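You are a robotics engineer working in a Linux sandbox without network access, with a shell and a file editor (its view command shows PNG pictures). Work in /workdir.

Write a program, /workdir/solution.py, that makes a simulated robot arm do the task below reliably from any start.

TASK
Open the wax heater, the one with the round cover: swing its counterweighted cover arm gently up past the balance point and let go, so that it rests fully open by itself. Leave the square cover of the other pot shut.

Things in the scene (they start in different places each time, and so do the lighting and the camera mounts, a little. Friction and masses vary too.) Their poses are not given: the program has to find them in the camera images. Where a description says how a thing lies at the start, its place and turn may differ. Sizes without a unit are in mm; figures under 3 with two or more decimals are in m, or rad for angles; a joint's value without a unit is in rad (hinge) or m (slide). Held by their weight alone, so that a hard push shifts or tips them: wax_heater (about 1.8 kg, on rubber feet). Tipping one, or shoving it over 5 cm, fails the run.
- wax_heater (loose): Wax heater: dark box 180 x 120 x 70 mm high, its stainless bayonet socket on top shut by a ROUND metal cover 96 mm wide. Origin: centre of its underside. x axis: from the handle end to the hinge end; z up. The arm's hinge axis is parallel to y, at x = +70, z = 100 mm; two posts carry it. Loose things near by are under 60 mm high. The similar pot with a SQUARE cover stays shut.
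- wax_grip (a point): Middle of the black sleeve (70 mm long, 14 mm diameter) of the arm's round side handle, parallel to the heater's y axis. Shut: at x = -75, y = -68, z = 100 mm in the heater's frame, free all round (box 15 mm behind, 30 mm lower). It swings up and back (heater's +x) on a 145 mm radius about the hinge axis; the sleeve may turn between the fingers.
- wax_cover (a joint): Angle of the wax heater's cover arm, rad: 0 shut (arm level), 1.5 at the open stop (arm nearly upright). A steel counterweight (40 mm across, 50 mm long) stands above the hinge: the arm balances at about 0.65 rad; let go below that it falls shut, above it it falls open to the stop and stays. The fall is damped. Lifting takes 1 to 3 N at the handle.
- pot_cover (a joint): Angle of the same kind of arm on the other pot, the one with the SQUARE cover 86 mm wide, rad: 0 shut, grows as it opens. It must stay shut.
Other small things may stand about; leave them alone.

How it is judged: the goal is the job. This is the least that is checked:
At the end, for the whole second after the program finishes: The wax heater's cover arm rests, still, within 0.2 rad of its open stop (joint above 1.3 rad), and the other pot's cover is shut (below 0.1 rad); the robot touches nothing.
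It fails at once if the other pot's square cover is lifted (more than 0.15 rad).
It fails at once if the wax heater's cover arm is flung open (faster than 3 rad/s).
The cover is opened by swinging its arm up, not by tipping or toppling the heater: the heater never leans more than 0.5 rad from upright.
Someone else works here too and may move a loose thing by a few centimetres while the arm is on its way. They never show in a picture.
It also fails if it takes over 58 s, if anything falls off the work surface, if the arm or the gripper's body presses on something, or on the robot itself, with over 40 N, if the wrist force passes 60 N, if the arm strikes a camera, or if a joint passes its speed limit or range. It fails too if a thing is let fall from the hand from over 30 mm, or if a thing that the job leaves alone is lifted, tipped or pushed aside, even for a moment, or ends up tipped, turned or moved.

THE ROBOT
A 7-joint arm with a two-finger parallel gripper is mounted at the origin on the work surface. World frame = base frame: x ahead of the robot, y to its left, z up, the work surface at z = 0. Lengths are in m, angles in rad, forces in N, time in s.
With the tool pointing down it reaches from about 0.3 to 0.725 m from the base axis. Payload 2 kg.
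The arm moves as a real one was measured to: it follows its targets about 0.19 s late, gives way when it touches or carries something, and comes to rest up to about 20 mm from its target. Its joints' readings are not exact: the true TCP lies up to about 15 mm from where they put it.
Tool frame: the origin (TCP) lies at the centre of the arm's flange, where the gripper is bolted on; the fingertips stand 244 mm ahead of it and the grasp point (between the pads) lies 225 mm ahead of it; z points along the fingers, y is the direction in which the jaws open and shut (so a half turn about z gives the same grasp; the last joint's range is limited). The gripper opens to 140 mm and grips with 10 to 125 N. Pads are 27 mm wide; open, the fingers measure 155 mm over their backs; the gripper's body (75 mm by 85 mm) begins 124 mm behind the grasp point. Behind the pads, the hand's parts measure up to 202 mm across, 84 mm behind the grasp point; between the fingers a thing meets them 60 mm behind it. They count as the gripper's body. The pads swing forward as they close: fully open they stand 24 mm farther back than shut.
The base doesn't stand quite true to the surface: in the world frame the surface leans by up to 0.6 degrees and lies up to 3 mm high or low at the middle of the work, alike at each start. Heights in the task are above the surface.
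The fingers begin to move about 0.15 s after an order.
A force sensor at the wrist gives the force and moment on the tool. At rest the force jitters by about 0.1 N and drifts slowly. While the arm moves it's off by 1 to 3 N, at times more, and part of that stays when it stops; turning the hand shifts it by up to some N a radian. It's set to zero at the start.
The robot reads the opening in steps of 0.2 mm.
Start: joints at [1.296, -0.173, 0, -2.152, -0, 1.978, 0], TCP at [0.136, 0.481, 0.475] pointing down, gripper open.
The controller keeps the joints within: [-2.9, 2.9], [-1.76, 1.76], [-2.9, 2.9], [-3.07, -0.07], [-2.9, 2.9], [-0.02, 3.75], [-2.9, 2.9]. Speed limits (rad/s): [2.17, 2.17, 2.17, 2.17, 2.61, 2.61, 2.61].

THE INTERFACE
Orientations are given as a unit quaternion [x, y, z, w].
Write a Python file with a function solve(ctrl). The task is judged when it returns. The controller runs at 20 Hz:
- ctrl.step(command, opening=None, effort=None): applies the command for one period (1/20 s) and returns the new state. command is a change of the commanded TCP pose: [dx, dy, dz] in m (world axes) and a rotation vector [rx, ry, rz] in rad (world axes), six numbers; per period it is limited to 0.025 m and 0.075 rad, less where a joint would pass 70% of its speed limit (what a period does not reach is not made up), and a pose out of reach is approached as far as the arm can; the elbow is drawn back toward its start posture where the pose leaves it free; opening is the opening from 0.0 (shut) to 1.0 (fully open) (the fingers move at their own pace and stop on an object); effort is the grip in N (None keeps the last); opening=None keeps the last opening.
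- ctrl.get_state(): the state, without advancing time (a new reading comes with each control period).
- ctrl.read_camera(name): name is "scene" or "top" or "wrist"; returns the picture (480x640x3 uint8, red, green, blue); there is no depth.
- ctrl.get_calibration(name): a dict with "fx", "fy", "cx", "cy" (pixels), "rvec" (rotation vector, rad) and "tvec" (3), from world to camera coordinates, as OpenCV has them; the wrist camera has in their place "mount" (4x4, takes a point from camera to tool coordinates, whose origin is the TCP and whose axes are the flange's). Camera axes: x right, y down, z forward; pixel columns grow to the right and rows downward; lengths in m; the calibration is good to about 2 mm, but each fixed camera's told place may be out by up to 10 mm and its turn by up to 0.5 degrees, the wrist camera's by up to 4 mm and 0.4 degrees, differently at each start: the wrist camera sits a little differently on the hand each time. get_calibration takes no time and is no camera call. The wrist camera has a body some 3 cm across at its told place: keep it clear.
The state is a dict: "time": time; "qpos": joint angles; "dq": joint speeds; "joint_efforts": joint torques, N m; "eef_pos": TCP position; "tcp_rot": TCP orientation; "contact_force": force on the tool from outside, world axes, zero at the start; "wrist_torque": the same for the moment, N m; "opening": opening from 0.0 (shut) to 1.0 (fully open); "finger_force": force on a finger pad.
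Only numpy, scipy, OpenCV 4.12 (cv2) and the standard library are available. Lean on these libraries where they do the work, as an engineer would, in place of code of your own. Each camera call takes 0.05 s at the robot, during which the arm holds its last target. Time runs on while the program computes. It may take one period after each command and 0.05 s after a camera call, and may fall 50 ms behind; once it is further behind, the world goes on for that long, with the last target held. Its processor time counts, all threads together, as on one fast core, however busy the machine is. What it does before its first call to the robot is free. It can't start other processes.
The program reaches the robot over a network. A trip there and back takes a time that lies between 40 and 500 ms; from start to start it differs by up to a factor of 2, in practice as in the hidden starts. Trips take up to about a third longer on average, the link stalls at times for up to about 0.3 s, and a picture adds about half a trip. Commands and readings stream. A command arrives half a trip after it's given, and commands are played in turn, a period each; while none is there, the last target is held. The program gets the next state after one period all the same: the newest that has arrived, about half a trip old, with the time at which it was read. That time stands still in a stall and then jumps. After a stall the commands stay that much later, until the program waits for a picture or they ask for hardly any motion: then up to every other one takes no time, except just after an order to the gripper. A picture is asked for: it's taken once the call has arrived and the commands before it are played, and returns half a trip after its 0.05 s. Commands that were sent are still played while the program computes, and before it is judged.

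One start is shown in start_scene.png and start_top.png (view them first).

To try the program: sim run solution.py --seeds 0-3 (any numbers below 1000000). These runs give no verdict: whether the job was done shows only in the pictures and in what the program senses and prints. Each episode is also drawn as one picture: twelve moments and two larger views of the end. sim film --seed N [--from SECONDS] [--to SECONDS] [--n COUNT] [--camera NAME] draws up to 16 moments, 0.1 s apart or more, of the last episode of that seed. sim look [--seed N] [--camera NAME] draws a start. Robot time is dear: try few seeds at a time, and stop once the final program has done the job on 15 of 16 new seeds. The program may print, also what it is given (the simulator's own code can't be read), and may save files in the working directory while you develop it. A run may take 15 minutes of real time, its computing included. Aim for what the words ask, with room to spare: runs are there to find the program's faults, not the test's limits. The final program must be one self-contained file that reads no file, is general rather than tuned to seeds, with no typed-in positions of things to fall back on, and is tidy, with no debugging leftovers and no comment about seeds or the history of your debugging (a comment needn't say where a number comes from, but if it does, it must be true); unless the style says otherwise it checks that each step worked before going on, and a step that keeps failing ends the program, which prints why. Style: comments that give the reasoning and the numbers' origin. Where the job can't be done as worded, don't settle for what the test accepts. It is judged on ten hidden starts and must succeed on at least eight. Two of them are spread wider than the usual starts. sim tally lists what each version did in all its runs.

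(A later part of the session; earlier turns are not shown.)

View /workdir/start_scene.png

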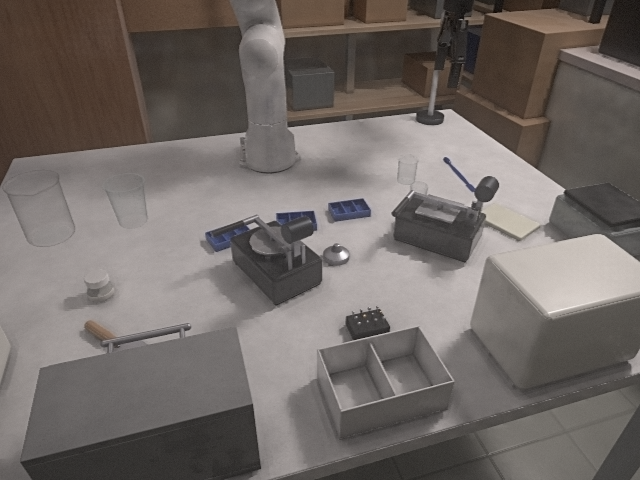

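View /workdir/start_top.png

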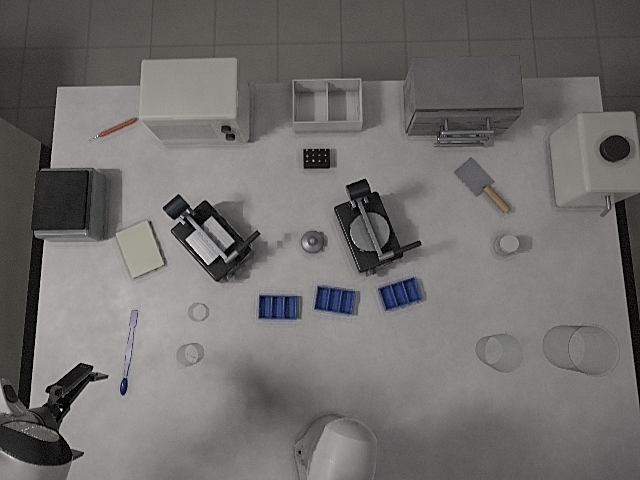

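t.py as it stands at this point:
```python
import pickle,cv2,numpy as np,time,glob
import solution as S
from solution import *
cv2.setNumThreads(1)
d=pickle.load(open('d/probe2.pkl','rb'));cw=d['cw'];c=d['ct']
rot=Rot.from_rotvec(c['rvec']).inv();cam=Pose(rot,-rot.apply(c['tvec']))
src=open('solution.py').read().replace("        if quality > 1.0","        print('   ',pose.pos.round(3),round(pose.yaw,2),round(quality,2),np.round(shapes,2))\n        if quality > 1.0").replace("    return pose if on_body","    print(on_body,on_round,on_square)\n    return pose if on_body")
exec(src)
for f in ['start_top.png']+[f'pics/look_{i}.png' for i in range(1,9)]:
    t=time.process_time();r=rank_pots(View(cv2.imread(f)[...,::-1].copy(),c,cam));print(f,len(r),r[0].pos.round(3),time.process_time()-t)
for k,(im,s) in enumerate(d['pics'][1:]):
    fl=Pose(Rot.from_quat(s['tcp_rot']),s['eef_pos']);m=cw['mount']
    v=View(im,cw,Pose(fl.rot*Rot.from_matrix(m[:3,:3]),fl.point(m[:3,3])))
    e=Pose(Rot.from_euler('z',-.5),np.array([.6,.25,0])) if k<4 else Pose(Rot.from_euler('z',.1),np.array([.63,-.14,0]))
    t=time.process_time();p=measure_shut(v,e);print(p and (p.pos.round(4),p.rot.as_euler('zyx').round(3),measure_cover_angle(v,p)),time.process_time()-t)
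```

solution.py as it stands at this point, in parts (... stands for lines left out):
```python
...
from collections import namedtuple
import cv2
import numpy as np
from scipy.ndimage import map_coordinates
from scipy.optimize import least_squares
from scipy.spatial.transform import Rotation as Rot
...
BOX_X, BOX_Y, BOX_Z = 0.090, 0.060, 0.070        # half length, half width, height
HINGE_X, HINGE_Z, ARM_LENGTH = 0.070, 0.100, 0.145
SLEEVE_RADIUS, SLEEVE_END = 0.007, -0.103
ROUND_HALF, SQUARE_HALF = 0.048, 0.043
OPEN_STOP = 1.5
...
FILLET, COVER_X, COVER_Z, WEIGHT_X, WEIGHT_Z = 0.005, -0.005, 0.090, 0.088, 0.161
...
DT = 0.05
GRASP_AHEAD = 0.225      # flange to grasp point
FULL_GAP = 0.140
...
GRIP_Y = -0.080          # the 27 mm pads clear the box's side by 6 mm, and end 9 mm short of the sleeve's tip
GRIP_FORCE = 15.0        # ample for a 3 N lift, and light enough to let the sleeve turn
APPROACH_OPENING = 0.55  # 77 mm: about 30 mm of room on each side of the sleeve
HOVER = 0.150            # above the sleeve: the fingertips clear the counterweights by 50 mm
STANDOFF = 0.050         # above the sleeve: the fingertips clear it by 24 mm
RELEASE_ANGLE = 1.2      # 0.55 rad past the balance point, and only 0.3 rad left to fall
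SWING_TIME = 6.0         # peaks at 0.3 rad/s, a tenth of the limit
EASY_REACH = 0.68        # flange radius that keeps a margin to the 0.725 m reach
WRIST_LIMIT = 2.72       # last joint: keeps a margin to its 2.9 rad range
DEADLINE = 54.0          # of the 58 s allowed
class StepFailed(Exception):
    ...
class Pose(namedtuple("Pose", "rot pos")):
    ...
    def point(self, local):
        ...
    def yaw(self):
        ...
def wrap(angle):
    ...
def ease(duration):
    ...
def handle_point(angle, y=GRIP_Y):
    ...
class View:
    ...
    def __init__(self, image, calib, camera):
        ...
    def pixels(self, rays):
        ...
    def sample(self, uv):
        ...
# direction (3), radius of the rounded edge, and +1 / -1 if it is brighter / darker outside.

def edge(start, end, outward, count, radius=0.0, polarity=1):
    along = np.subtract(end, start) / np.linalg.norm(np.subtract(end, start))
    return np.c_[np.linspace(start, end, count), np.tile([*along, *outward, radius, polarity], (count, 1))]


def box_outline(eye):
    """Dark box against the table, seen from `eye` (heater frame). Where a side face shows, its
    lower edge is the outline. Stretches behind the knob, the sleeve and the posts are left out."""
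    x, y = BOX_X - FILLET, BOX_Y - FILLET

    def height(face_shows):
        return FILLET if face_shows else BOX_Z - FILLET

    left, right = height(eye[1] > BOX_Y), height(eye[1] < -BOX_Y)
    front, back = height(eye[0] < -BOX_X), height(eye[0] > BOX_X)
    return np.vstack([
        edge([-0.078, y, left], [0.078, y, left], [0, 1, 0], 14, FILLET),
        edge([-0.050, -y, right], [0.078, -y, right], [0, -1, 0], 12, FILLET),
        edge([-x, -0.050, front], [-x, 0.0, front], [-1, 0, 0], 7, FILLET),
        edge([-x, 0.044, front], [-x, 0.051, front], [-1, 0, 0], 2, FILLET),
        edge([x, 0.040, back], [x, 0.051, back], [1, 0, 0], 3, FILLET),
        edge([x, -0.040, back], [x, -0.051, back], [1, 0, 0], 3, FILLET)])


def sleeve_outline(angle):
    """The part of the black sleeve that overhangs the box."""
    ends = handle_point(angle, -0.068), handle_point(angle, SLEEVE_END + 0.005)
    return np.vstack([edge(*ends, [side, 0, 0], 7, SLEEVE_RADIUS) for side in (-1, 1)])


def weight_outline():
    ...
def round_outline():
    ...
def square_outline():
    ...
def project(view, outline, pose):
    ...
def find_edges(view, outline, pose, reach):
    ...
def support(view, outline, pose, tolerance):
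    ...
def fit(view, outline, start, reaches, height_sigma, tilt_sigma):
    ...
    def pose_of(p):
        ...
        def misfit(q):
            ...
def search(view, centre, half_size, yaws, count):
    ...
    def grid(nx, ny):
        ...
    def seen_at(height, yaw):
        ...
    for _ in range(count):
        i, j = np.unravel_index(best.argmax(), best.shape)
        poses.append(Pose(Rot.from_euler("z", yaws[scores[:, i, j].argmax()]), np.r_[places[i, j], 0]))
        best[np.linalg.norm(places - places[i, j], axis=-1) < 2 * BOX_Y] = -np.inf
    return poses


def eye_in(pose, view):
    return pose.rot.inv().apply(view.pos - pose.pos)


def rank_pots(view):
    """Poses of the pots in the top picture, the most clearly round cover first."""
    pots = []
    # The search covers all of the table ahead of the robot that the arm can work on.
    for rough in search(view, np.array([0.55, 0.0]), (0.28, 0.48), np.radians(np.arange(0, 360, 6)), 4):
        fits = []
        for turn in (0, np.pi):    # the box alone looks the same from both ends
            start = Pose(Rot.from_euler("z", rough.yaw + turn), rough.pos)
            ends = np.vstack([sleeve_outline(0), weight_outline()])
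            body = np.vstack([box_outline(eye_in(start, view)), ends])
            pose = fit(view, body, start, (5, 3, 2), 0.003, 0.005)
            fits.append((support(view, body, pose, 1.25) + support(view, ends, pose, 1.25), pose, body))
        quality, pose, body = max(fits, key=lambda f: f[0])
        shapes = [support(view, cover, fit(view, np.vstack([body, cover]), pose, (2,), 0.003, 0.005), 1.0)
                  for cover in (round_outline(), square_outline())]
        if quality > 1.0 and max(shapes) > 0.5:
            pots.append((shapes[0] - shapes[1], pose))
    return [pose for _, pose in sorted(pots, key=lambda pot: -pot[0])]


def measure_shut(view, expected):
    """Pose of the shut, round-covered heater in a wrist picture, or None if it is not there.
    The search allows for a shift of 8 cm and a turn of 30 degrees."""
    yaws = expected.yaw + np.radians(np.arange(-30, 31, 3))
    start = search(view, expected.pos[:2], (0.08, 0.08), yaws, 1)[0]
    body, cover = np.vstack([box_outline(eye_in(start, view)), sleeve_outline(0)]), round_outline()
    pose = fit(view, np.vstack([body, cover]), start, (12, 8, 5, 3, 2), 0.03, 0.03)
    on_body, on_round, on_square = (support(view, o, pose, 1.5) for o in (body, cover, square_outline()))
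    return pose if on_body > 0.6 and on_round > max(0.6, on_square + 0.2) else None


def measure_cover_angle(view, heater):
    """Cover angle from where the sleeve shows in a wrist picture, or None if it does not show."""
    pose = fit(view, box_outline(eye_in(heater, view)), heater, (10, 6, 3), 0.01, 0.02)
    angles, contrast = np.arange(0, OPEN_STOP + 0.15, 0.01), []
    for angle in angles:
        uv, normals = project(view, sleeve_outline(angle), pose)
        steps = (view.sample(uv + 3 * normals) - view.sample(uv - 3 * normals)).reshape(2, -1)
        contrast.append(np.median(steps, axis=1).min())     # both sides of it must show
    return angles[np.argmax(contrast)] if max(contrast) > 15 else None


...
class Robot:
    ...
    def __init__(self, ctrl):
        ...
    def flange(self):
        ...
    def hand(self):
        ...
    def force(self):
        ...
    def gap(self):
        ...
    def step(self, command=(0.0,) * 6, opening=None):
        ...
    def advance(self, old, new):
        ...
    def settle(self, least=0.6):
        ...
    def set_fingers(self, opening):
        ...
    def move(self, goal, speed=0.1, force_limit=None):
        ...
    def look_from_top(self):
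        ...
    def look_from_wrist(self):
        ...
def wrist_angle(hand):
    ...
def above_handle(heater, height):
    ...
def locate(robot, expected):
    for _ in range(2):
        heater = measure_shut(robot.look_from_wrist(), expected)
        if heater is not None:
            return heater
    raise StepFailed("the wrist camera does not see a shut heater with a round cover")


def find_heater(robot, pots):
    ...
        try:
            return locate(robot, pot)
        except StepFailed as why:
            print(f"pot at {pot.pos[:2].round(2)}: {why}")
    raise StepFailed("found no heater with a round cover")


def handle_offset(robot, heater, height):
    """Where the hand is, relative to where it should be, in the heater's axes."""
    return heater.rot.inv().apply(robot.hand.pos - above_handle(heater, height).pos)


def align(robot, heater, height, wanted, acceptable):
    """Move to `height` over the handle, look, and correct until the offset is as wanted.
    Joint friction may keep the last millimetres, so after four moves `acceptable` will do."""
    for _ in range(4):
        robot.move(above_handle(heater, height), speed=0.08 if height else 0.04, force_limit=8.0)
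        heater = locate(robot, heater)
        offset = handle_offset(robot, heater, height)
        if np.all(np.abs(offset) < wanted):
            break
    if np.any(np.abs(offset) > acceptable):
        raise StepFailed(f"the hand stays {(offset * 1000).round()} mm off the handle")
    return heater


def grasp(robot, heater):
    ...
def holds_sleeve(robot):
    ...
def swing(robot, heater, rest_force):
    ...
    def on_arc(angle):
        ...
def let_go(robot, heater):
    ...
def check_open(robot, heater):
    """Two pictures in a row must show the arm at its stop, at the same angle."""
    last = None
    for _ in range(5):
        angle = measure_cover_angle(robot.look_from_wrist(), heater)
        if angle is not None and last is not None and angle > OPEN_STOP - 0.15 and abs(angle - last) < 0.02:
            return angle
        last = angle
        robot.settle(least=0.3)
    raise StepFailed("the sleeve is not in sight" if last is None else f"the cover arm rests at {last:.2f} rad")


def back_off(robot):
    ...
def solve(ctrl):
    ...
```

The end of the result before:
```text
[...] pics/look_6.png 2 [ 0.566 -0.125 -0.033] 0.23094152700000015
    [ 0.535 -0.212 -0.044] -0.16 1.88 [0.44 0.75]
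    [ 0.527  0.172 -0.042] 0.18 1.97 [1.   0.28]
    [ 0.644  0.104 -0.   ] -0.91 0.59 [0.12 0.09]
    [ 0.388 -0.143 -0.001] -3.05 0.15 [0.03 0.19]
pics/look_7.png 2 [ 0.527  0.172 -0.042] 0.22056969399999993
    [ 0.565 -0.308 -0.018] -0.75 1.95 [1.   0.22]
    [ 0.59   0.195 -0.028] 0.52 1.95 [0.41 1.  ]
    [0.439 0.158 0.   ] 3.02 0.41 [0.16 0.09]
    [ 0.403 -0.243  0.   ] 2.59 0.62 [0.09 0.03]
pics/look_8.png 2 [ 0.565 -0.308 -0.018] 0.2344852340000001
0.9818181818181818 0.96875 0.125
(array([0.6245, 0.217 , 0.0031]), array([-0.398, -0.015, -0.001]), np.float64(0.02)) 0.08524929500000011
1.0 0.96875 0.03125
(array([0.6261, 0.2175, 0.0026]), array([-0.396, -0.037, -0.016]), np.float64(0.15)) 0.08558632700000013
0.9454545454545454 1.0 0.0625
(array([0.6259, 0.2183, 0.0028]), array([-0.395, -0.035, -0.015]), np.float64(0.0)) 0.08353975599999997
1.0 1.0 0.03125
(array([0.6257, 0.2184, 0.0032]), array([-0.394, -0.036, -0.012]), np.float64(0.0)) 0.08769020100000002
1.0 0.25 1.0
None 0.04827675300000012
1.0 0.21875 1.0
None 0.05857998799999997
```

```bash
cd /workdir; cat > t2.py <<'E'
import pickle,cv2,numpy as np
from solution import *
d=pickle.load(open('d/probe2.pkl','rb'));c=d['ct']
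rot=Rot.from_rotvec(c['rvec']).inv();cam=Pose(rot,-rot.apply(c['tvec']))
I=[]
for im in [d['top']]+[cv2.imread(f'pics/look_{i}.png')[...,::-1].copy() for i in (2,5)]:
  v=View(im,c,cam);a=cv2.resize(cv2.convertScaleAbs(im,alpha=1.6),None,fx=6,fy=6,interpolation=cv2.INTER_CUBIC);r=[]
  for p in rank_pots(v):
    o=np.vstack([box_outline(eye_in(p,v)),sleeve_outline(0),weight_outline(),round_outline()]);uv=project(v,o,p)[0]
    for u in uv:cv2.circle(a,tuple(((u+.5)*6).astype(int).tolist()),2,(0,0,255),-1)
    u,w=(uv.mean(0)*6).astype(int);r.append(a[w-380:w+300,u-300:u+300].copy())
  I.append(np.vstack(r))
cv2.imwrite('m.png',np.hstack(I))
E
python3 t2.py
```

View /workdir/m.png

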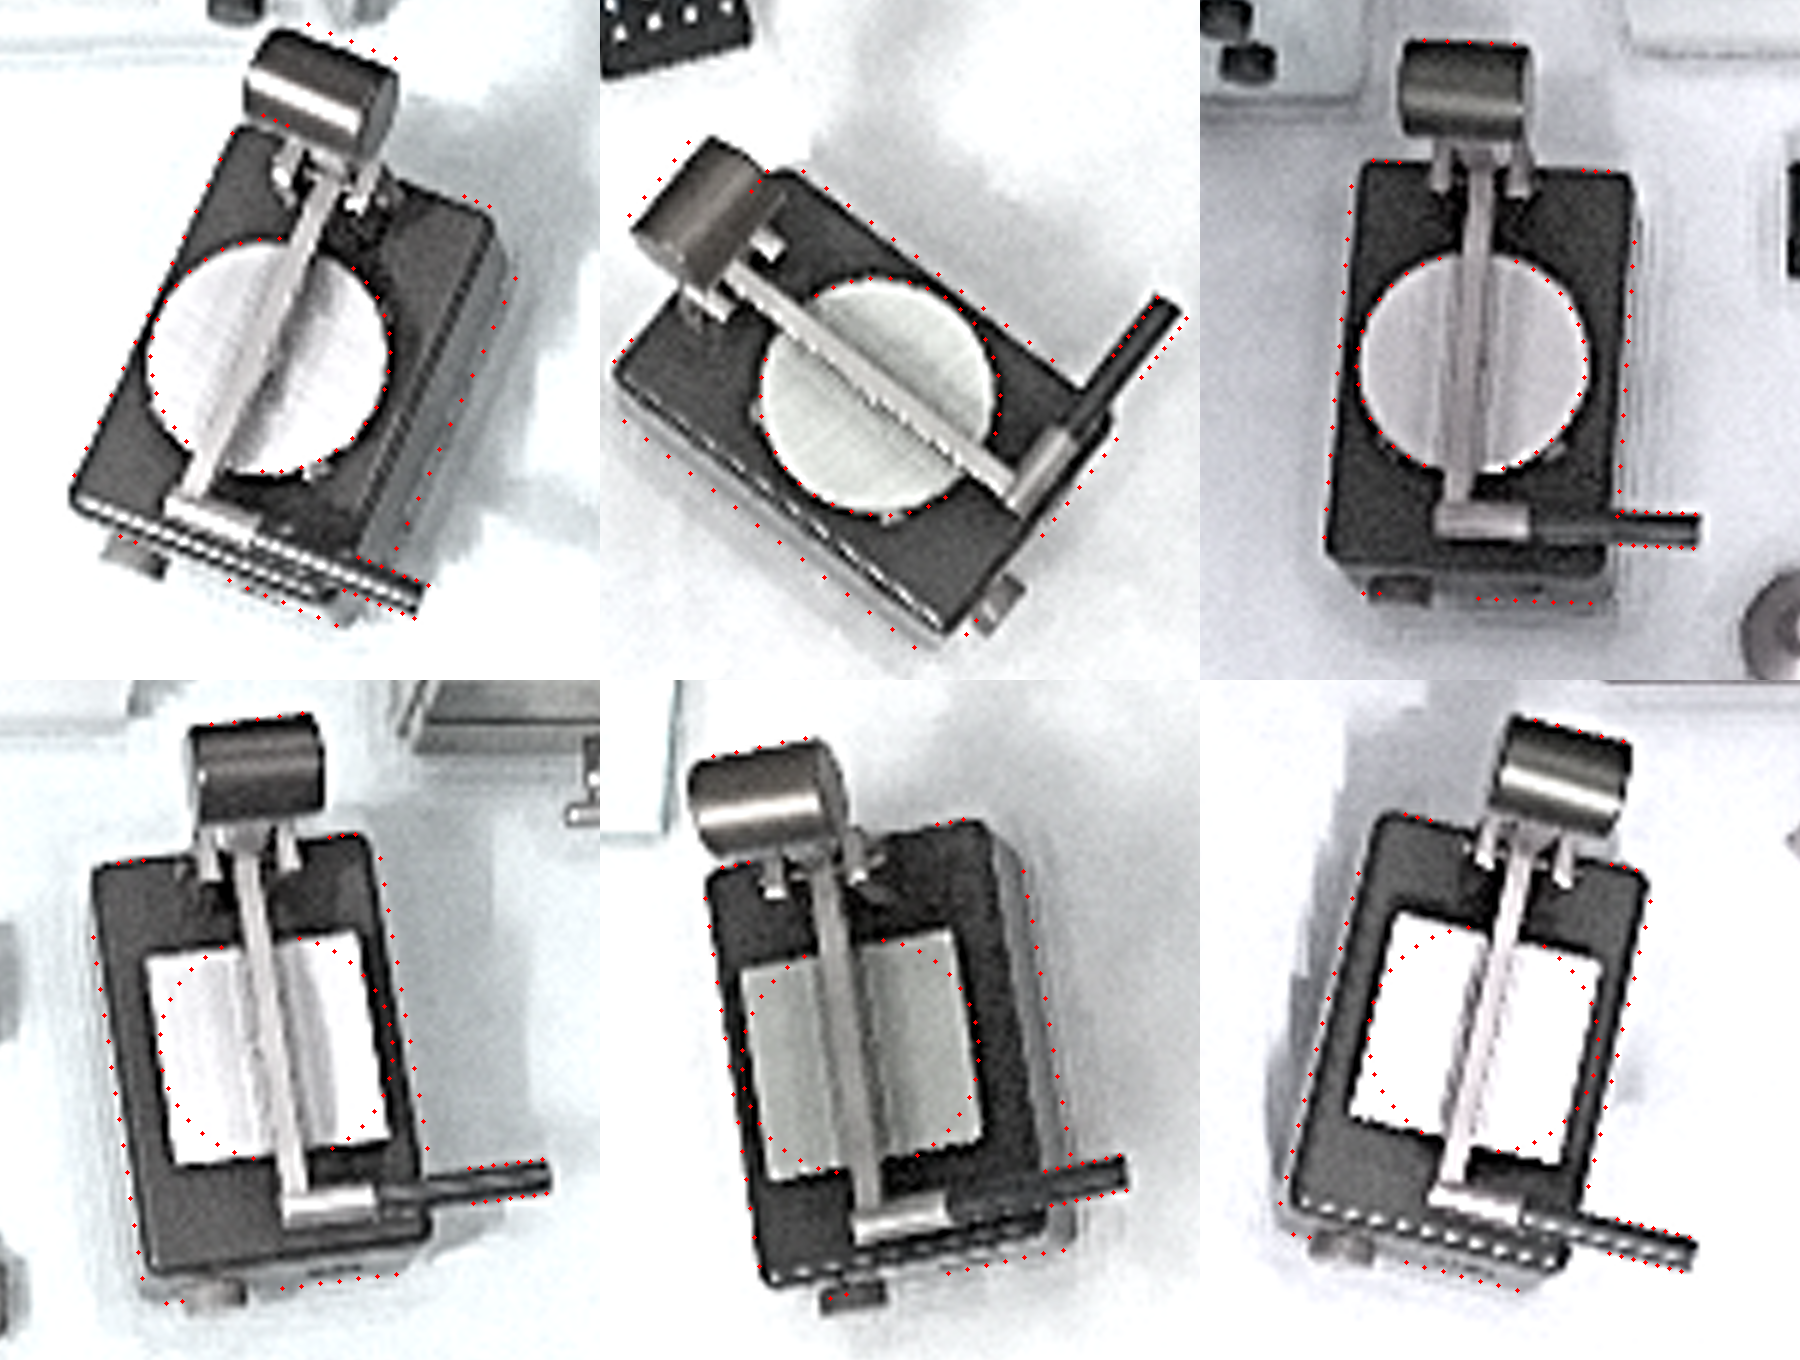

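```bash
cd /workdir; python3 - <<'E'
s=open('solution.py').read()
a=s.index('def box_outline');b=s.index('def sleeve_outline')
s=s[:a]+'''def box_outline():
    """Rounded upper edges of the dark box, less the stretches at the knob, sleeve and posts."""
    x, y, z = BOX_X - FILLET, BOX_Y - FILLET, BOX_Z - FILLET
    return np.vstack([
        edge([-0.078, y, z], [0.078, y, z], [0, 1, 0], 14, FILLET),
        edge([-0.050, -y, z], [0.078, -y, z], [0, -1, 0], 12, FILLET),
        edge([-x, -0.050, z], [-x, 0.0, z], [-1, 0, 0], 7, FILLET),
        edge([-x, 0.044, z], [-x, 0.051, z], [-1, 0, 0], 2, FILLET),
        edge([x, 0.040, z], [x, 0.051, z], [1, 0, 0], 3, FILLET),
        edge([x, -0.040, z], [x, -0.051, z], [1, 0, 0], 3, FILLET)])


'''+s[b:]
a=s.index('def eye_in');b=s.index('def measure_shut')
s=s[:a]+'''def rank_pots(view):
    """Poses of the pots in the top picture, the most clearly round cover first."""
    ends = np.vstack([sleeve_outline(0), weight_outline()])
    body = np.vstack([box_outline(), ends])
    on_table = (0.0002, 0.001)     # from so far away, height and tilt cannot be measured
    pots = []
    # The search covers all of the table ahead of the robot that the arm can work on.
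    for rough in search(view, np.array([0.55, 0.0]), (0.28, 0.48), np.radians(np.arange(0, 360, 6)), 4):
        # The box alone looks the same from both ends, so both are tried.
        fits = [fit(view, body, Pose(Rot.from_euler("z", rough.yaw + turn), rough.pos), (5, 3, 2), *on_table)
                for turn in (0, np.pi)]
        pose = max(fits, key=lambda p: support(view, body, p, 1.5) + support(view, ends, p, 1.5))
        on_round, on_square = (support(view, cover, fit(view, np.vstack([body, cover]), pose, (2,), *on_table), 1.0)
                               for cover in (round_outline(), square_outline()))
        if max(on_round, on_square) > 0.45:
            pots.append((on_round - on_square, pose))
    return [pose for _, pose in sorted(pots, key=lambda pot: -pot[0])]


'''+s[b:]
s=s.replace('box_outline(eye_in(start, view))','box_outline()').replace('box_outline(eye_in(heater, view))','box_outline()')
open('solution.py','w').write(s)
t=open('t.py').read()
t=t.replace('''"        if quality > 1.0","        print('   ',pose.pos.round(3),round(pose.yaw,2),round(quality,2),np.round(shapes,2))\\n        if quality > 1.0"''','''"        if max(on_round","        print('   ',pose.pos.round(3),round(pose.yaw,2),np.round([support(view, body, p, 1.5) + support(view, ends, p, 1.5) for p in fits],2),on_round,on_square)\\n        if max(on_round"''')
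open('t.py','w').write(t)
E
python3 t.py
cat > harness.txt <<'E'


# ---- development logging
import pickle, time as _t
_solve=solve
def _w(name,show):
    f=globals()[name]
    def g(*a,**k):
        r=f(*a,**k);print(f'  [{_C.log[-1][1]["time"] if _C.log else 0:.1f}]',name,show(r,a));return r
    globals()[name]=g
_p=lambda p:p and ((p.pos*1e3).round(1).tolist(),p.rot.as_euler('zyx').round(3).tolist())
_w('rank_pots',lambda r,a:[_p(p) for p in r]);_w('measure_shut',lambda r,a:_p(r));_w('handle_offset',lambda r,a:(a[2],(r*1e3).round(1)))
_w('measure_cover_angle',lambda r,a:r)
_w('grasp',lambda r,a:(round(a[0].gap*1e3,1),(a[0].force-r[1]).round(1),a[0].state['qpos'].round(2)))
def _sw(r,a):
    F=np.array([s['contact_force'] for _,s in _C.log[-135:]])-a[2];F=a[1].rot.inv().apply(F)
    return round(a[0].gap*1e3,1),'maxF',abs(F).max(0).round(1),'endF',F[-1].round(1),a[0].state['qpos'].round(2)
_w('swing',_sw)
class _Ctl:
    def __init__(s,c):s.c=c;s.log=[];s.pics=[]
    def step(s,*a):
        r=s.c.step(*a);s.log.append((a,r));return r
    def get_state(s):return s.c.get_state()
    def get_calibration(s,n):return s.c.get_calibration(n)
    def read_camera(s,n):
        im=s.c.read_camera(n);s.pics.append((n,im,s.c.get_state(),s.c.get_calibration(n)));return im
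def solve(ctrl):
    global _C
    _C=_Ctl(ctrl)
    try:_solve(_C)
    finally:
        f=f'/workdir/d/r{int(_t.time()*1000)%10**9}.pkl';pickle.dump((_C.log,_C.pics),open(f,'wb'));print(f)
E
cat solution.py harness.txt > dbg.py; sim run dbg.py --seeds 0-1
```

```text
    [ 0.536 -0.122 -0.   ] 0.37 [1.62 0.76] 0.96875 0.3125
    [ 0.517  0.26  -0.   ] 0.78 [0.95 1.33] 0.34375 0.96875
    [ 0.648 -0.042  0.   ] -2.3 [0.24 0.13] 0.0 0.09375
    [ 0.425 -0.074 -0.   ] 2.42 [0.62 0.19] 0.03125 0.125
start_top.png 2 [ 0.536 -0.122 -0.   ] 0.267066072
    [ 0.639 -0.139 -0.   ] 0.13 [1.97 0.94] 0.375 1.0
    [ 0.619  0.227 -0.   ] -0.37 [1.29 0.72] 1.0 0.375
    [0.377 0.185 0.   ] 0.28 [0.17 0.2 ] 0.03125 0.0625
    [0.632 0.096 0.   ] -1.6 [0.21 0.69] 0.125 0.28125
pics/look_1.png 2 [ 0.619  0.227 -0.   ] 0.23659004699999997
    [ 0.526 -0.098 -0.   ] 0.92 [1.55 0.57] 0.96875 0.3125
    [ 0.475  0.331 -0.   ] 0.22 [1.4  0.47] 0.34375 1.0
    [ 0.401 -0.18  -0.   ] -3.06 [0.75 0.25] 0.15625 0.09375
    [ 0.407 -0.045 -0.   ] 2.51 [0.62 0.51] 0.03125 0.09375
pics/look_2.png 2 [ 0.526 -0.098 -0.   ] 0.24471532600000012
    [ 0.53  -0.079 -0.   ] -0.17 [1.54 0.65] 0.28125 1.0
    [ 0.474  0.271 -0.   ] 0.06 [1.59 0.83] 1.0 0.25
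    [ 0.361 -0.176 -0.   ] 3.07 [0.9  0.17] 0.0625 0.125
    [ 0.647 -0.028 -0.   ] 0.82 [0.17 0.24] 0.1875 0.0625
pics/look_3.png 2 [ 0.474  0.271 -0.   ] 0.23363987200000014
    [ 0.543 -0.241 -0.   ] 0.25 [1.59 0.58] 0.96875 0.3125
    [ 0.488  0.102 -0.   ] 0.01 [1.19 0.69] 0.3125 0.90625
    [ 0.396 -0.216 -0.   ] 2.48 [0.79 0.43] 0.09375 0.1875
    [ 0.658 -0.206 -0.   ] -2.8 [0.46 0.15] 0.0625 0.15625
pics/look_4.png 2 [ 0.543 -0.241 -0.   ] 0.2645330939999999
    [ 0.628  0.118 -0.   ] -0.02 [0.57 1.26] 0.71875 0.3125
    [ 0.562 -0.227 -0.   ] -0.22 [1.36 0.88] 0.3125 0.96875
    [ 0.403 -0.021  0.   ] -0.04 [0.03 0.29] 0.03125 0.0
    [0.715 0.032 0.   ] 1.66 [0.9  0.49] 0.125 0.03125
pics/look_5.png 2 [ 0.628  0.118 -0.   ] 0.23709217800000015
    [ 0.559 -0.122 -0.   ] -0.17 [1.59 0.77] 0.96875 0.34375
    [ 0.655  0.1   -0.   ] -0.49 [1.41 0.6 ] 0.46875 1.0
    [ 0.749 -0.004 -0.   ] 1.59 [0.89 0.58] 0.09375 0.1875
    [ 0.396 -0.174 -0.   ] -3.13 [0.51 0.2 ] 0.0625 0.125
pics/look_6.png 2 [ 0.559 -0.122 -0.   ] 0.27001727900000017
    [ 0.524 -0.202 -0.   ] -0.13 [1.62 0.76] 0.375 1.0
    [ 0.517  0.163 -0.   ] 0.2 [1.6  0.64] 1.0 0.34375
    [0.641 0.098 0.   ] -0.96 [0.76 0.26] 0.1875 0.09375
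    [ 0.377 -0.143 -0.   ] -0.02 [0.13 0.15] 0.0 0.0
pics/look_7.png 2 [ 0.517  0.163 -0.   ] 0.2452099510000001
    [ 0.561 -0.304 -0.   ] -0.74 [1.6  1.19] 1.0 0.3125
    [ 0.584  0.191 -0.   ] 0.53 [0.96 1.58] 0.375 0.96875
    [ 0.436  0.145 -0.   ] -3.08 [0.32 0.44] 0.0625 0.21875
    [ 0.403 -0.244  0.   ] 2.59 [0.63 0.29] 0.09375 0.0625
pics/look_8.png 2 [ 0.561 -0.304 -0.   ] 0.2470817369999998
1.0 1.0 0.09375
(array([0.6265, 0.2164, 0.0018]), array([-0.398, -0.034, -0.008]), np.float64(0.02)) 0.09541937300000036
1.0 0.96875 0.03125
(array([0.6261, 0.2175, 0.0026]), array([-0.396, -0.037, -0.016]), np.float64(0.15)) 0.1045670099999998
0.9454545454545454 1.0 0.0625
(array([0.6259, 0.2183, 0.0028]), array([-0.395, -0.035, -0.015]), np.float64(0.0)) 0.1084866520000003
1.0 1.0 0.03125
(array([0.6257, 0.2184, 0.0032]), array([-0.394, -0.036, -0.012]), np.float64(0.0)) 0.08817335599999998
1.0 0.25 1.0
None 0.08218190199999986
1.0 0.21875 1.0
None 0.08042497299999996
seed 0: ran (24.07 s, 0.28 s of it while the program computed)
  peaks (forces smoothed over 0.04 s; joint_speed as a share of its limit): {'wrist_N': 4.96, 'joint_speed': 0.32}
  printed:
      [0.0] rank_pots [([618.9, 227.3, -0.0], [-0.374, 0.0, -0.0]), ([638.8, -138.4, -0.0], [0.125, 0.0, 0.0])]
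      [5.4] measure_shut ([626.0, 215.8, 1.6], [-0.4, -0.032, -0.016])
      [7.9] measure_shut ([625.8, 218.4, 2.8], [-0.397, -0.039, -0.014])
      [7.9] handle_offset (0.05, array([-0.1, -0.8,  2.9]))
      [10.4] measure_shut ([625.1, 220.2, 3.4], [-0.395, -0.035, -0.008])
      [10.4] handle_offset (0.0, array([ 0.9, -1.3,  0.5]))
      [12.0] grasp (13.0, array([-1.7, -0.8,  2.9]), array([ 0.39,  0.11, -0.06, -2.23, -0.03,  2.37,  2.33]))
      [18.7] swing (13.0, 'maxF', array([4.4, 2.8, 3.8]), 'endF', array([-1.8, -1.5,  2.3]), array([ 0.29,  0.12, -0.04, -1.84, -0.03,  2.02,  2.25]))
      [21.4] measure_cover_angle 1.52
      [22.2] measure_cover_angle 1.52
    done: the cover arm rests at 1.52 rad
    /workdir/d/r214696566.pkl
seed 1: ran (25.21 s, 0.62 s of it while the program computed)
  peaks (forces smoothed over 0.04 s; joint_speed as a share of its limit): {'wrist_N': 5.21, 'joint_speed': 0.22}
  printed:
      [0.0] rank_pots [([516.0, -79.6, -0.0], [0.887, -0.0, 0.0]), ([468.0, 358.0, -0.0], [0.191, -0.0, -0.0])]
      [5.3] measure_shut ([532.0, -110.3, -0.9], [0.854, -0.032, -0.019])
      [8.4] measure_shut ([531.6, -107.1, -0.2], [0.86, -0.028, -0.009])
      [8.4] handle_offset (0.05, array([-0.8, -0.2,  2.5]))
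      [11.1] measure_shut ([531.2, -106.0, 0.5], [0.862, -0.024, -0.008])
      [11.1] handle_offset (0.0, array([-0.8, -0.5,  1.2]))
      [12.8] grasp (13.0, array([-1.6,  1.4,  4.5]), array([-0.31,  0.2 , -0.07, -2.1 ,  0.02,  2.33,  0.32]))
      [19.4] swing (13.0, 'maxF', array([5. , 3.1, 5.2]), 'endF', array([-2.4, -0.1,  2.1]), array([-0.26,  0.12,  0.02, -1.85,  0.  ,  2.02,  0.47]))
      [22.4] measure_cover_angle 1.53
      [23.2] measure_cover_angle 1.53
    done: the cover arm rests at 1.53 rad
    /workdir/d/r214695373.pkl
seed 0 drawn, picture: /workdir/pics/film_4_0.png
seed 1 drawn, picture: /workdir/pics/film_4_1.png
2 run
```

View /workdir/pics/film_4_0.png

```bash
cd /workdir; cat > w.py <<'E'
import pickle,sys,cv2,numpy as np
rows=[]
for f in sys.argv[1:]:
    log,pics=pickle.load(open(f,'rb'));W=[p[1][...,::-1] for p in pics if p[0]=='wrist']
    rows.append(np.hstack([W[0],W[-3],W[-1]]))
cv2.imwrite('m.png',np.vstack(rows))
E
python3 w.py d/r214696566.pkl d/r214695373.pkl; sim film --seed 0 --from 18 --to 22 --n 16
```

View /workdir/m.png

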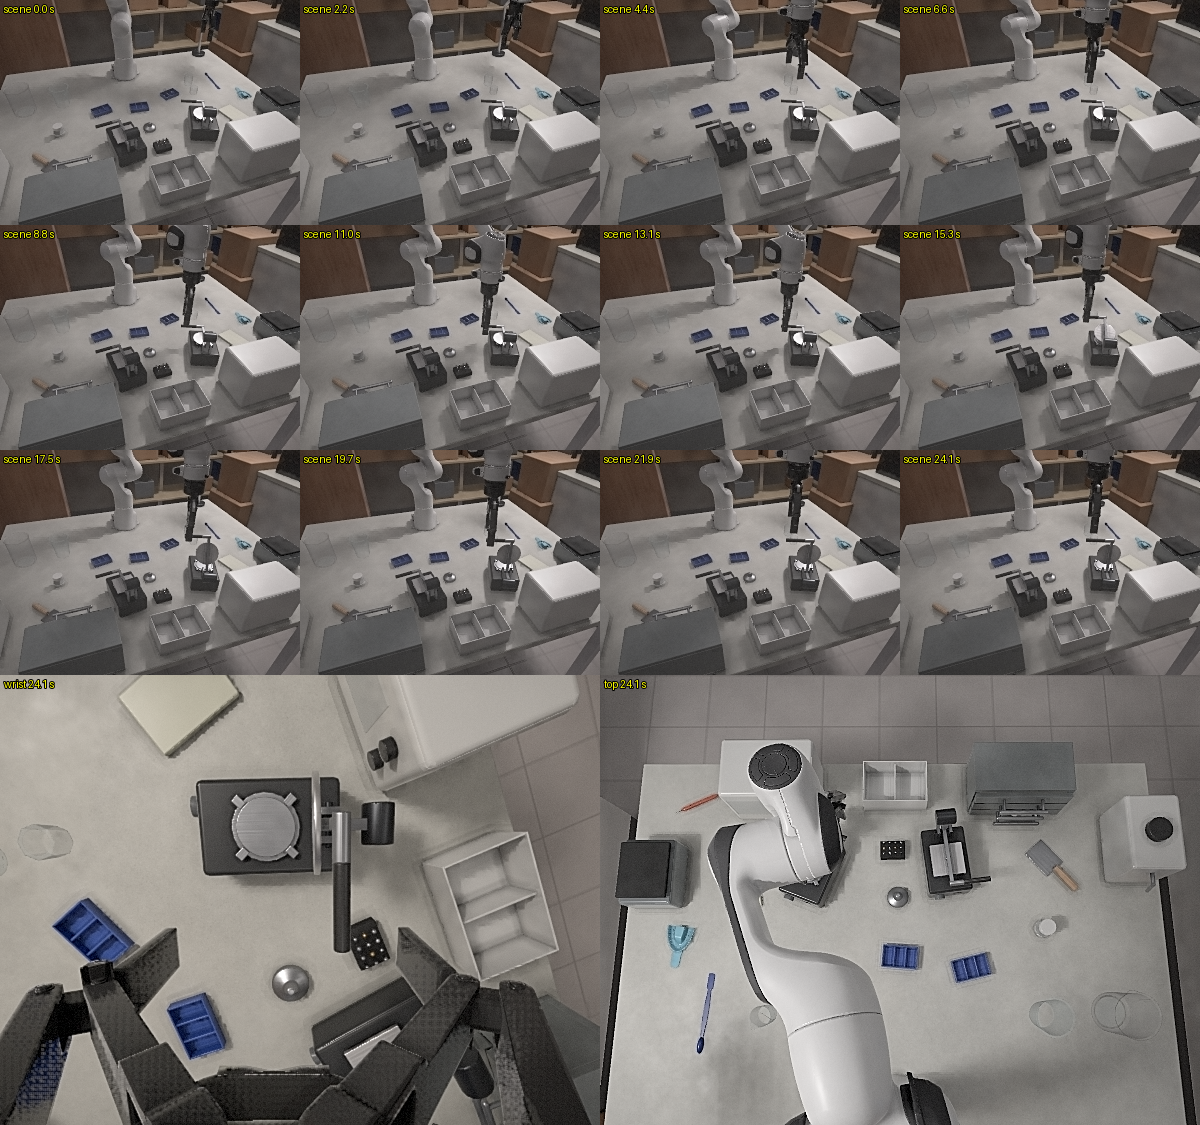

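```text
picture: /workdir/pics/part_0_0.png
```

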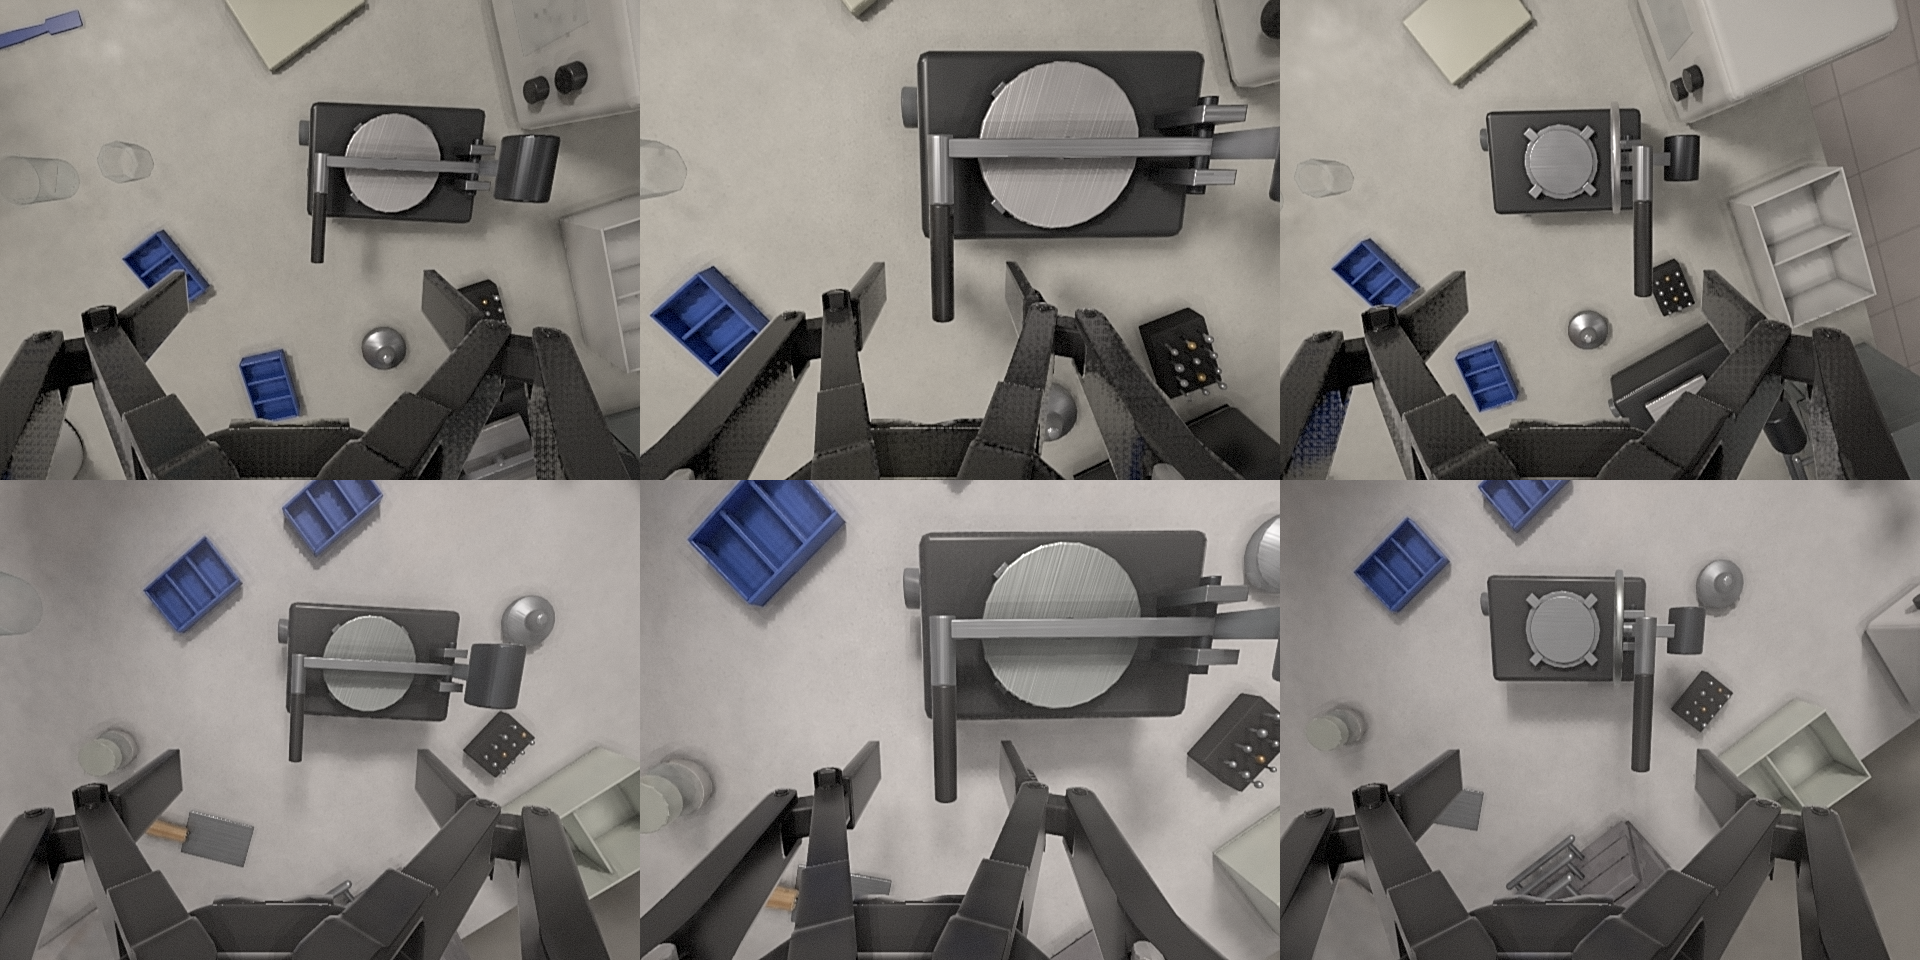

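```bash
cd /workdir; sim film --seed 0 --from 19.2 --to 20.7 --n 16 --camera wrist; mkdir -p looks; for s in $(seq 100 159); do f=$(sim look --seed $s --camera top | sed 's/picture: //'); mv $f looks/$s.png; done
cat > t3.py <<'E'
import pickle,cv2,numpy as np,glob
d=pickle.load(open('d/probe2.pkl','rb'));c=d['ct']
src=open('solution.py').read().replace("        if max(on_round","        L.append((pose,sorted([support(view, body, p, 1.5) + support(view, ends, p, 1.5) for p in fits]),on_round,on_square))\n        if max(on_round")
exec(src)
rot=Rot.from_rotvec(c['rvec']).inv();cam=Pose(rot,-rot.apply(c['tvec']))
for f in sorted(glob.glob('looks/*')):
    L=[];r=rank_pots(View(cv2.imread(f)[...,::-1].copy(),c,cam))
    g=[l for l in L if l[0] is r[0]][0];h=r[0];o=r[-1]
    w=h.rot.inv().apply(o.point([.088,0,.16])-h.point(handle_point(0)))
    print(f[6:9],len(r),h.pos[:2].round(2),'yaw %.2f %.2f'%(h.yaw,o.yaw),'flip',np.round(g[1],2),'rs %.2f %.2f'%g[2:],'q7 %.2f'%wrist_angle(above_handle(h,0)),'r %.2f %.2f'%(np.hypot(*h.point(handle_point(0))[:2]),np.hypot(*h.point(handle_point(1.2))[:2])),'cw',(w[:2]*1e3).round())
E
python3 t3.py
```

```text
picture: /workdir/pics/part_1_0.png
100 3 [0.63 0.11] yaw -0.65 -0.02 flip [0.72 1.46] rs 0.97 0.31 q7 2.40 r 0.53 0.60 cw [ 321. -139.]
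101 2 [ 0.59 -0.21] yaw 0.43 0.31 flip [0.65 1.93] rs 0.97 0.31 q7 0.64 r 0.64 0.70 cw [335. 480.]
102 2 [0.51 0.21] yaw 0.31 0.01 flip [0.74 1.28] rs 0.78 0.31 q7 1.50 r 0.48 0.57 cw [  80. -266.]
103 2 [ 0.57 -0.25] yaw -0.09 -0.46 flip [0.94 1.65] rs 1.00 0.34 q7 1.07 r 0.59 0.67 cw [ 33. 354.]
104 2 [0.51 0.33] yaw -0.01 0.03 flip [0.79 1.95] rs 1.00 0.34 q7 2.10 r 0.50 0.58 cw [ 135. -432.]
105 2 [0.57 0.18] yaw -0.28 0.12 flip [0.74 1.2 ] rs 1.00 0.34 q7 2.10 r 0.49 0.57 cw [ 297. -329.]
106 2 [ 0.54 -0.27] yaw 0.30 -0.74 flip [0.78 1.49] rs 0.97 0.34 q7 0.63 r 0.61 0.67 cw [202. 306.]
107 2 [0.5  0.15] yaw 0.21 -0.00 flip [0.55 1.43] rs 0.91 0.25 q7 1.48 r 0.45 0.54 cw [  71. -311.]
108 2 [0.6  0.14] yaw 0.04 -0.11 flip [0.86 1.86] rs 1.00 0.38 q7 1.63 r 0.53 0.63 cw [  20. -350.]
109 2 [ 0.58 -0.24] yaw -0.36 0.30 flip [1.09 1.62] rs 1.00 0.28 q7 1.39 r 0.56 0.66 cw [-99. 645.]
110 2 [ 0.51 -0.23] yaw -0.02 0.20 flip [1.   1.62] rs 1.00 0.22 q7 0.97 r 0.53 0.61 cw [145. 581.]
111 2 [0.5  0.26] yaw 0.66 -0.03 flip [0.72 1.45] rs 0.97 0.25 q7 1.21 r 0.51 0.59 cw [-176. -459.]
112 2 [0.53 0.23] yaw -0.17 -0.35 flip [0.74 1.23] rs 1.00 0.34 q7 2.10 r 0.47 0.56 cw [ 157. -314.]
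113 2 [0.54 0.14] yaw 0.44 -0.42 flip [0.52 1.28] rs 0.88 0.31 q7 1.19 r 0.51 0.60 cw [ -98. -337.]
114 2 [ 0.51 -0.27] yaw -0.23 -0.55 flip [0.64 1.59] rs 0.97 0.38 q7 1.13 r 0.53 0.62 cw [202. 381.]
115 2 [ 0.54 -0.33] yaw 0.27 -0.14 flip [0.69 1.95] rs 0.97 0.44 q7 0.59 r 0.64 0.70 cw [222. 446.]
116 2 [0.46 0.3 ] yaw 0.21 0.18 flip [0.76 1.4 ] rs 1.00 0.31 q7 1.84 r 0.46 0.55 cw [  51. -454.]
117 2 [0.49 0.21] yaw -0.30 -0.35 flip [0.76 1.62] rs 0.97 0.34 q7 2.24 r 0.42 0.50 cw [ 290. -282.]
118 2 [ 0.6  -0.22] yaw -0.38 0.25 flip [0.87 1.6 ] rs 0.97 0.34 q7 1.46 r 0.57 0.66 cw [-78. 527.]
119 2 [0.54 0.13] yaw -0.21 -0.47 flip [0.79 1.62] rs 0.94 0.38 q7 1.93 r 0.45 0.54 cw [ 246. -375.]
120 2 [0.58 0.22] yaw 0.15 0.21 flip [0.84 1.53] rs 0.97 0.31 q7 1.67 r 0.53 0.63 cw [  16. -218.]
121 2 [0.51 0.21] yaw 0.02 0.08 flip [0.85 1.76] rs 0.97 0.28 q7 1.83 r 0.46 0.55 cw [ 212. -302.]
122 2 [0.58 0.12] yaw -0.28 -0.52 flip [0.97 1.07] rs 0.75 0.31 q7 1.99 r 0.49 0.58 cw [ 219. -189.]
123 2 [ 0.52 -0.12] yaw 0.24 -0.69 flip [0.69 1.42] rs 0.88 0.41 q7 0.90 r 0.51 0.59 cw [269. 185.]
124 2 [ 0.54 -0.24] yaw -0.04 0.14 flip [0.77 1.79] rs 1.00 0.38 q7 1.01 r 0.55 0.63 cw [125. 490.]
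125 2 [0.61 0.16] yaw -0.61 0.59 flip [0.86 1.33] rs 0.97 0.28 q7 2.45 r 0.52 0.59 cw [ 309. -142.]
126 2 [0.48 0.22] yaw 0.35 0.26 flip [0.62 1.41] rs 0.94 0.31 q7 1.48 r 0.45 0.54 cw [ 181. -345.]
127 2 [0.58 0.25] yaw 0.16 0.60 flip [1.04 1.64] rs 1.00 0.31 q7 1.71 r 0.54 0.63 cw [ 148. -279.]
128 2 [ 0.48 -0.22] yaw -0.25 0.15 flip [0.5  1.41] rs 0.97 0.38 q7 1.19 r 0.48 0.56 cw [160. 430.]
129 2 [ 0.48 -0.09] yaw 0.44 0.32 flip [0.67 1.64] rs 1.00 0.31 q7 0.71 r 0.49 0.55 cw [301. 347.]
130 2 [ 0.55 -0.27] yaw -0.46 -0.04 flip [0.72 1.23] rs 0.94 0.34 q7 1.43 r 0.54 0.64 cw [-141.  480.]
131 2 [0.64 0.23] yaw -0.61 0.10 flip [0.67 1.32] rs 0.88 0.34 q7 2.54 r 0.57 0.63 cw [ 297. -157.]
132 2 [ 0.55 -0.27] yaw -0.10 0.01 flip [0.65 1.65] rs 0.97 0.31 q7 1.03 r 0.58 0.66 cw [ 55. 552.]
133 2 [0.56 0.18] yaw 0.35 0.76 flip [0.66 1.04] rs 0.78 0.34 q7 1.38 r 0.52 0.61 cw [ -42. -173.]
134 2 [ 0.47 -0.21] yaw -0.00 0.34 flip [0.81 1.59] rs 1.00 0.31 q7 0.94 r 0.49 0.57 cw [203. 483.]
135 2 [0.6  0.13] yaw 0.21 0.52 flip [0.81 1.53] rs 0.97 0.28 q7 1.42 r 0.54 0.63 cw [  60. -190.]
136 2 [0.6  0.18] yaw -0.27 -0.11 flip [0.57 1.62] rs 1.00 0.41 q7 2.09 r 0.52 0.60 cw [ 291. -236.]
137 2 [0.52 0.07] yaw -0.00 0.02 flip [0.55 0.95] rs 0.78 0.38 q7 1.55 r 0.45 0.54 cw [ 111. -325.]
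138 2 [0.45 0.32] yaw 0.93 -0.31 flip [0.86 1.42] rs 0.75 0.34 q7 1.06 r 0.52 0.60 cw [-284. -435.]
139 2 [0.62 0.08] yaw -0.16 -0.32 flip [0.76 1.14] rs 0.94 0.31 q7 1.76 r 0.53 0.62 cw [ 101. -217.]
140 2 [0.56 0.17] yaw -0.06 -0.09 flip [0.6  1.45] rs 1.00 0.31 q7 1.83 r 0.48 0.57 cw [ 251. -245.]
141 2 [ 0.48 -0.31] yaw -0.33 0.21 flip [0.79 1.95] rs 0.97 0.41 q7 1.15 r 0.52 0.61 cw [-17. 697.]
142 2 [ 0.59 -0.29] yaw 0.33 0.15 flip [0.62 1.82] rs 1.00 0.31 q7 0.62 r 0.67 0.73 cw [274. 562.]
143 2 [0.57 0.31] yaw 0.09 -0.14 flip [0.84 1.92] rs 1.00 0.31 q7 1.89 r 0.55 0.64 cw [ 164. -333.]
144 2 [ 0.47 -0.2 ] yaw -0.11 0.60 flip [0.57 1.59] rs 1.00 0.34 q7 1.07 r 0.47 0.55 cw [207. 569.]
145 2 [0.57 0.16] yaw 0.00 -0.06 flip [0.63 1.79] rs 0.94 0.34 q7 1.73 r 0.50 0.59 cw [ 167. -184.]
146 2 [0.58 0.08] yaw -0.38 0.50 flip [0.76 1.91] rs 1.00 0.28 q7 2.03 r 0.48 0.56 cw [ 189. -166.]
147 2 [ 0.53 -0.35] yaw 0.16 -0.13 flip [0.81 0.9 ] rs 0.81 0.38 q7 0.66 r 0.64 0.70 cw [213. 544.]
148 2 [ 0.45 -0.22] yaw -0.19 0.25 flip [0.6  1.41] rs 1.00 0.31 q7 1.08 r 0.46 0.55 cw [135. 524.]
149 2 [0.53 0.1 ] yaw 0.17 0.22 flip [0.5 1.5] rs 1.00 0.25 q7 1.42 r 0.47 0.56 cw [ 107. -159.]
150 2 [0.46 0.24] yaw 0.23 -0.21 flip [0.76 1.6 ] rs 0.97 0.41 q7 1.69 r 0.43 0.52 cw [ 116. -469.]
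151 2 [ 0.48 -0.26] yaw -0.19 -0.24 flip [0.5  1.33] rs 0.72 0.34 q7 1.07 r 0.51 0.59 cw [224. 420.]
152 2 [ 0.48 -0.14] yaw 0.33 -0.20 flip [0.67 1.6 ] rs 0.94 0.34 q7 0.74 r 0.50 0.56 cw [190. 235.]
153 2 [0.6  0.26] yaw 0.31 0.22 flip [0.64 1.41] rs 1.00 0.34 q7 1.53 r 0.57 0.66 cw [ -36. -286.]
154 2 [0.61 0.17] yaw -0.29 0.10 flip [1.16 1.76] rs 1.00 0.31 q7 2.09 r 0.52 0.61 cw [ 265. -258.]
155 2 [0.57 0.24] yaw 0.34 0.10 flip [0.98 1.93] rs 1.00 0.34 q7 1.49 r 0.55 0.64 cw [ -48. -326.]
156 2 [ 0.62 -0.16] yaw -0.02 0.65 flip [0.79 1.57] rs 0.94 0.38 q7 1.17 r 0.60 0.68 cw [-57. 456.]
157 2 [ 0.43 -0.2 ] yaw -0.17 0.10 flip [0.57 1.54] rs 1.00 0.31 q7 1.09 r 0.43 0.51 cw [209. 569.]
158 2 [ 0.59 -0.08] yaw 0.41 0.14 flip [0.58 1.69] rs 1.00 0.28 q7 0.84 r 0.58 0.65 cw [279. 319.]
159 2 [ 0.51 -0.33] yaw -0.51 0.34 flip [0.95 1.64] rs 0.97 0.38 q7 1.36 r 0.54 0.63 cw [-119.  535.]
```

View /workdir/pics/part_1_0.png

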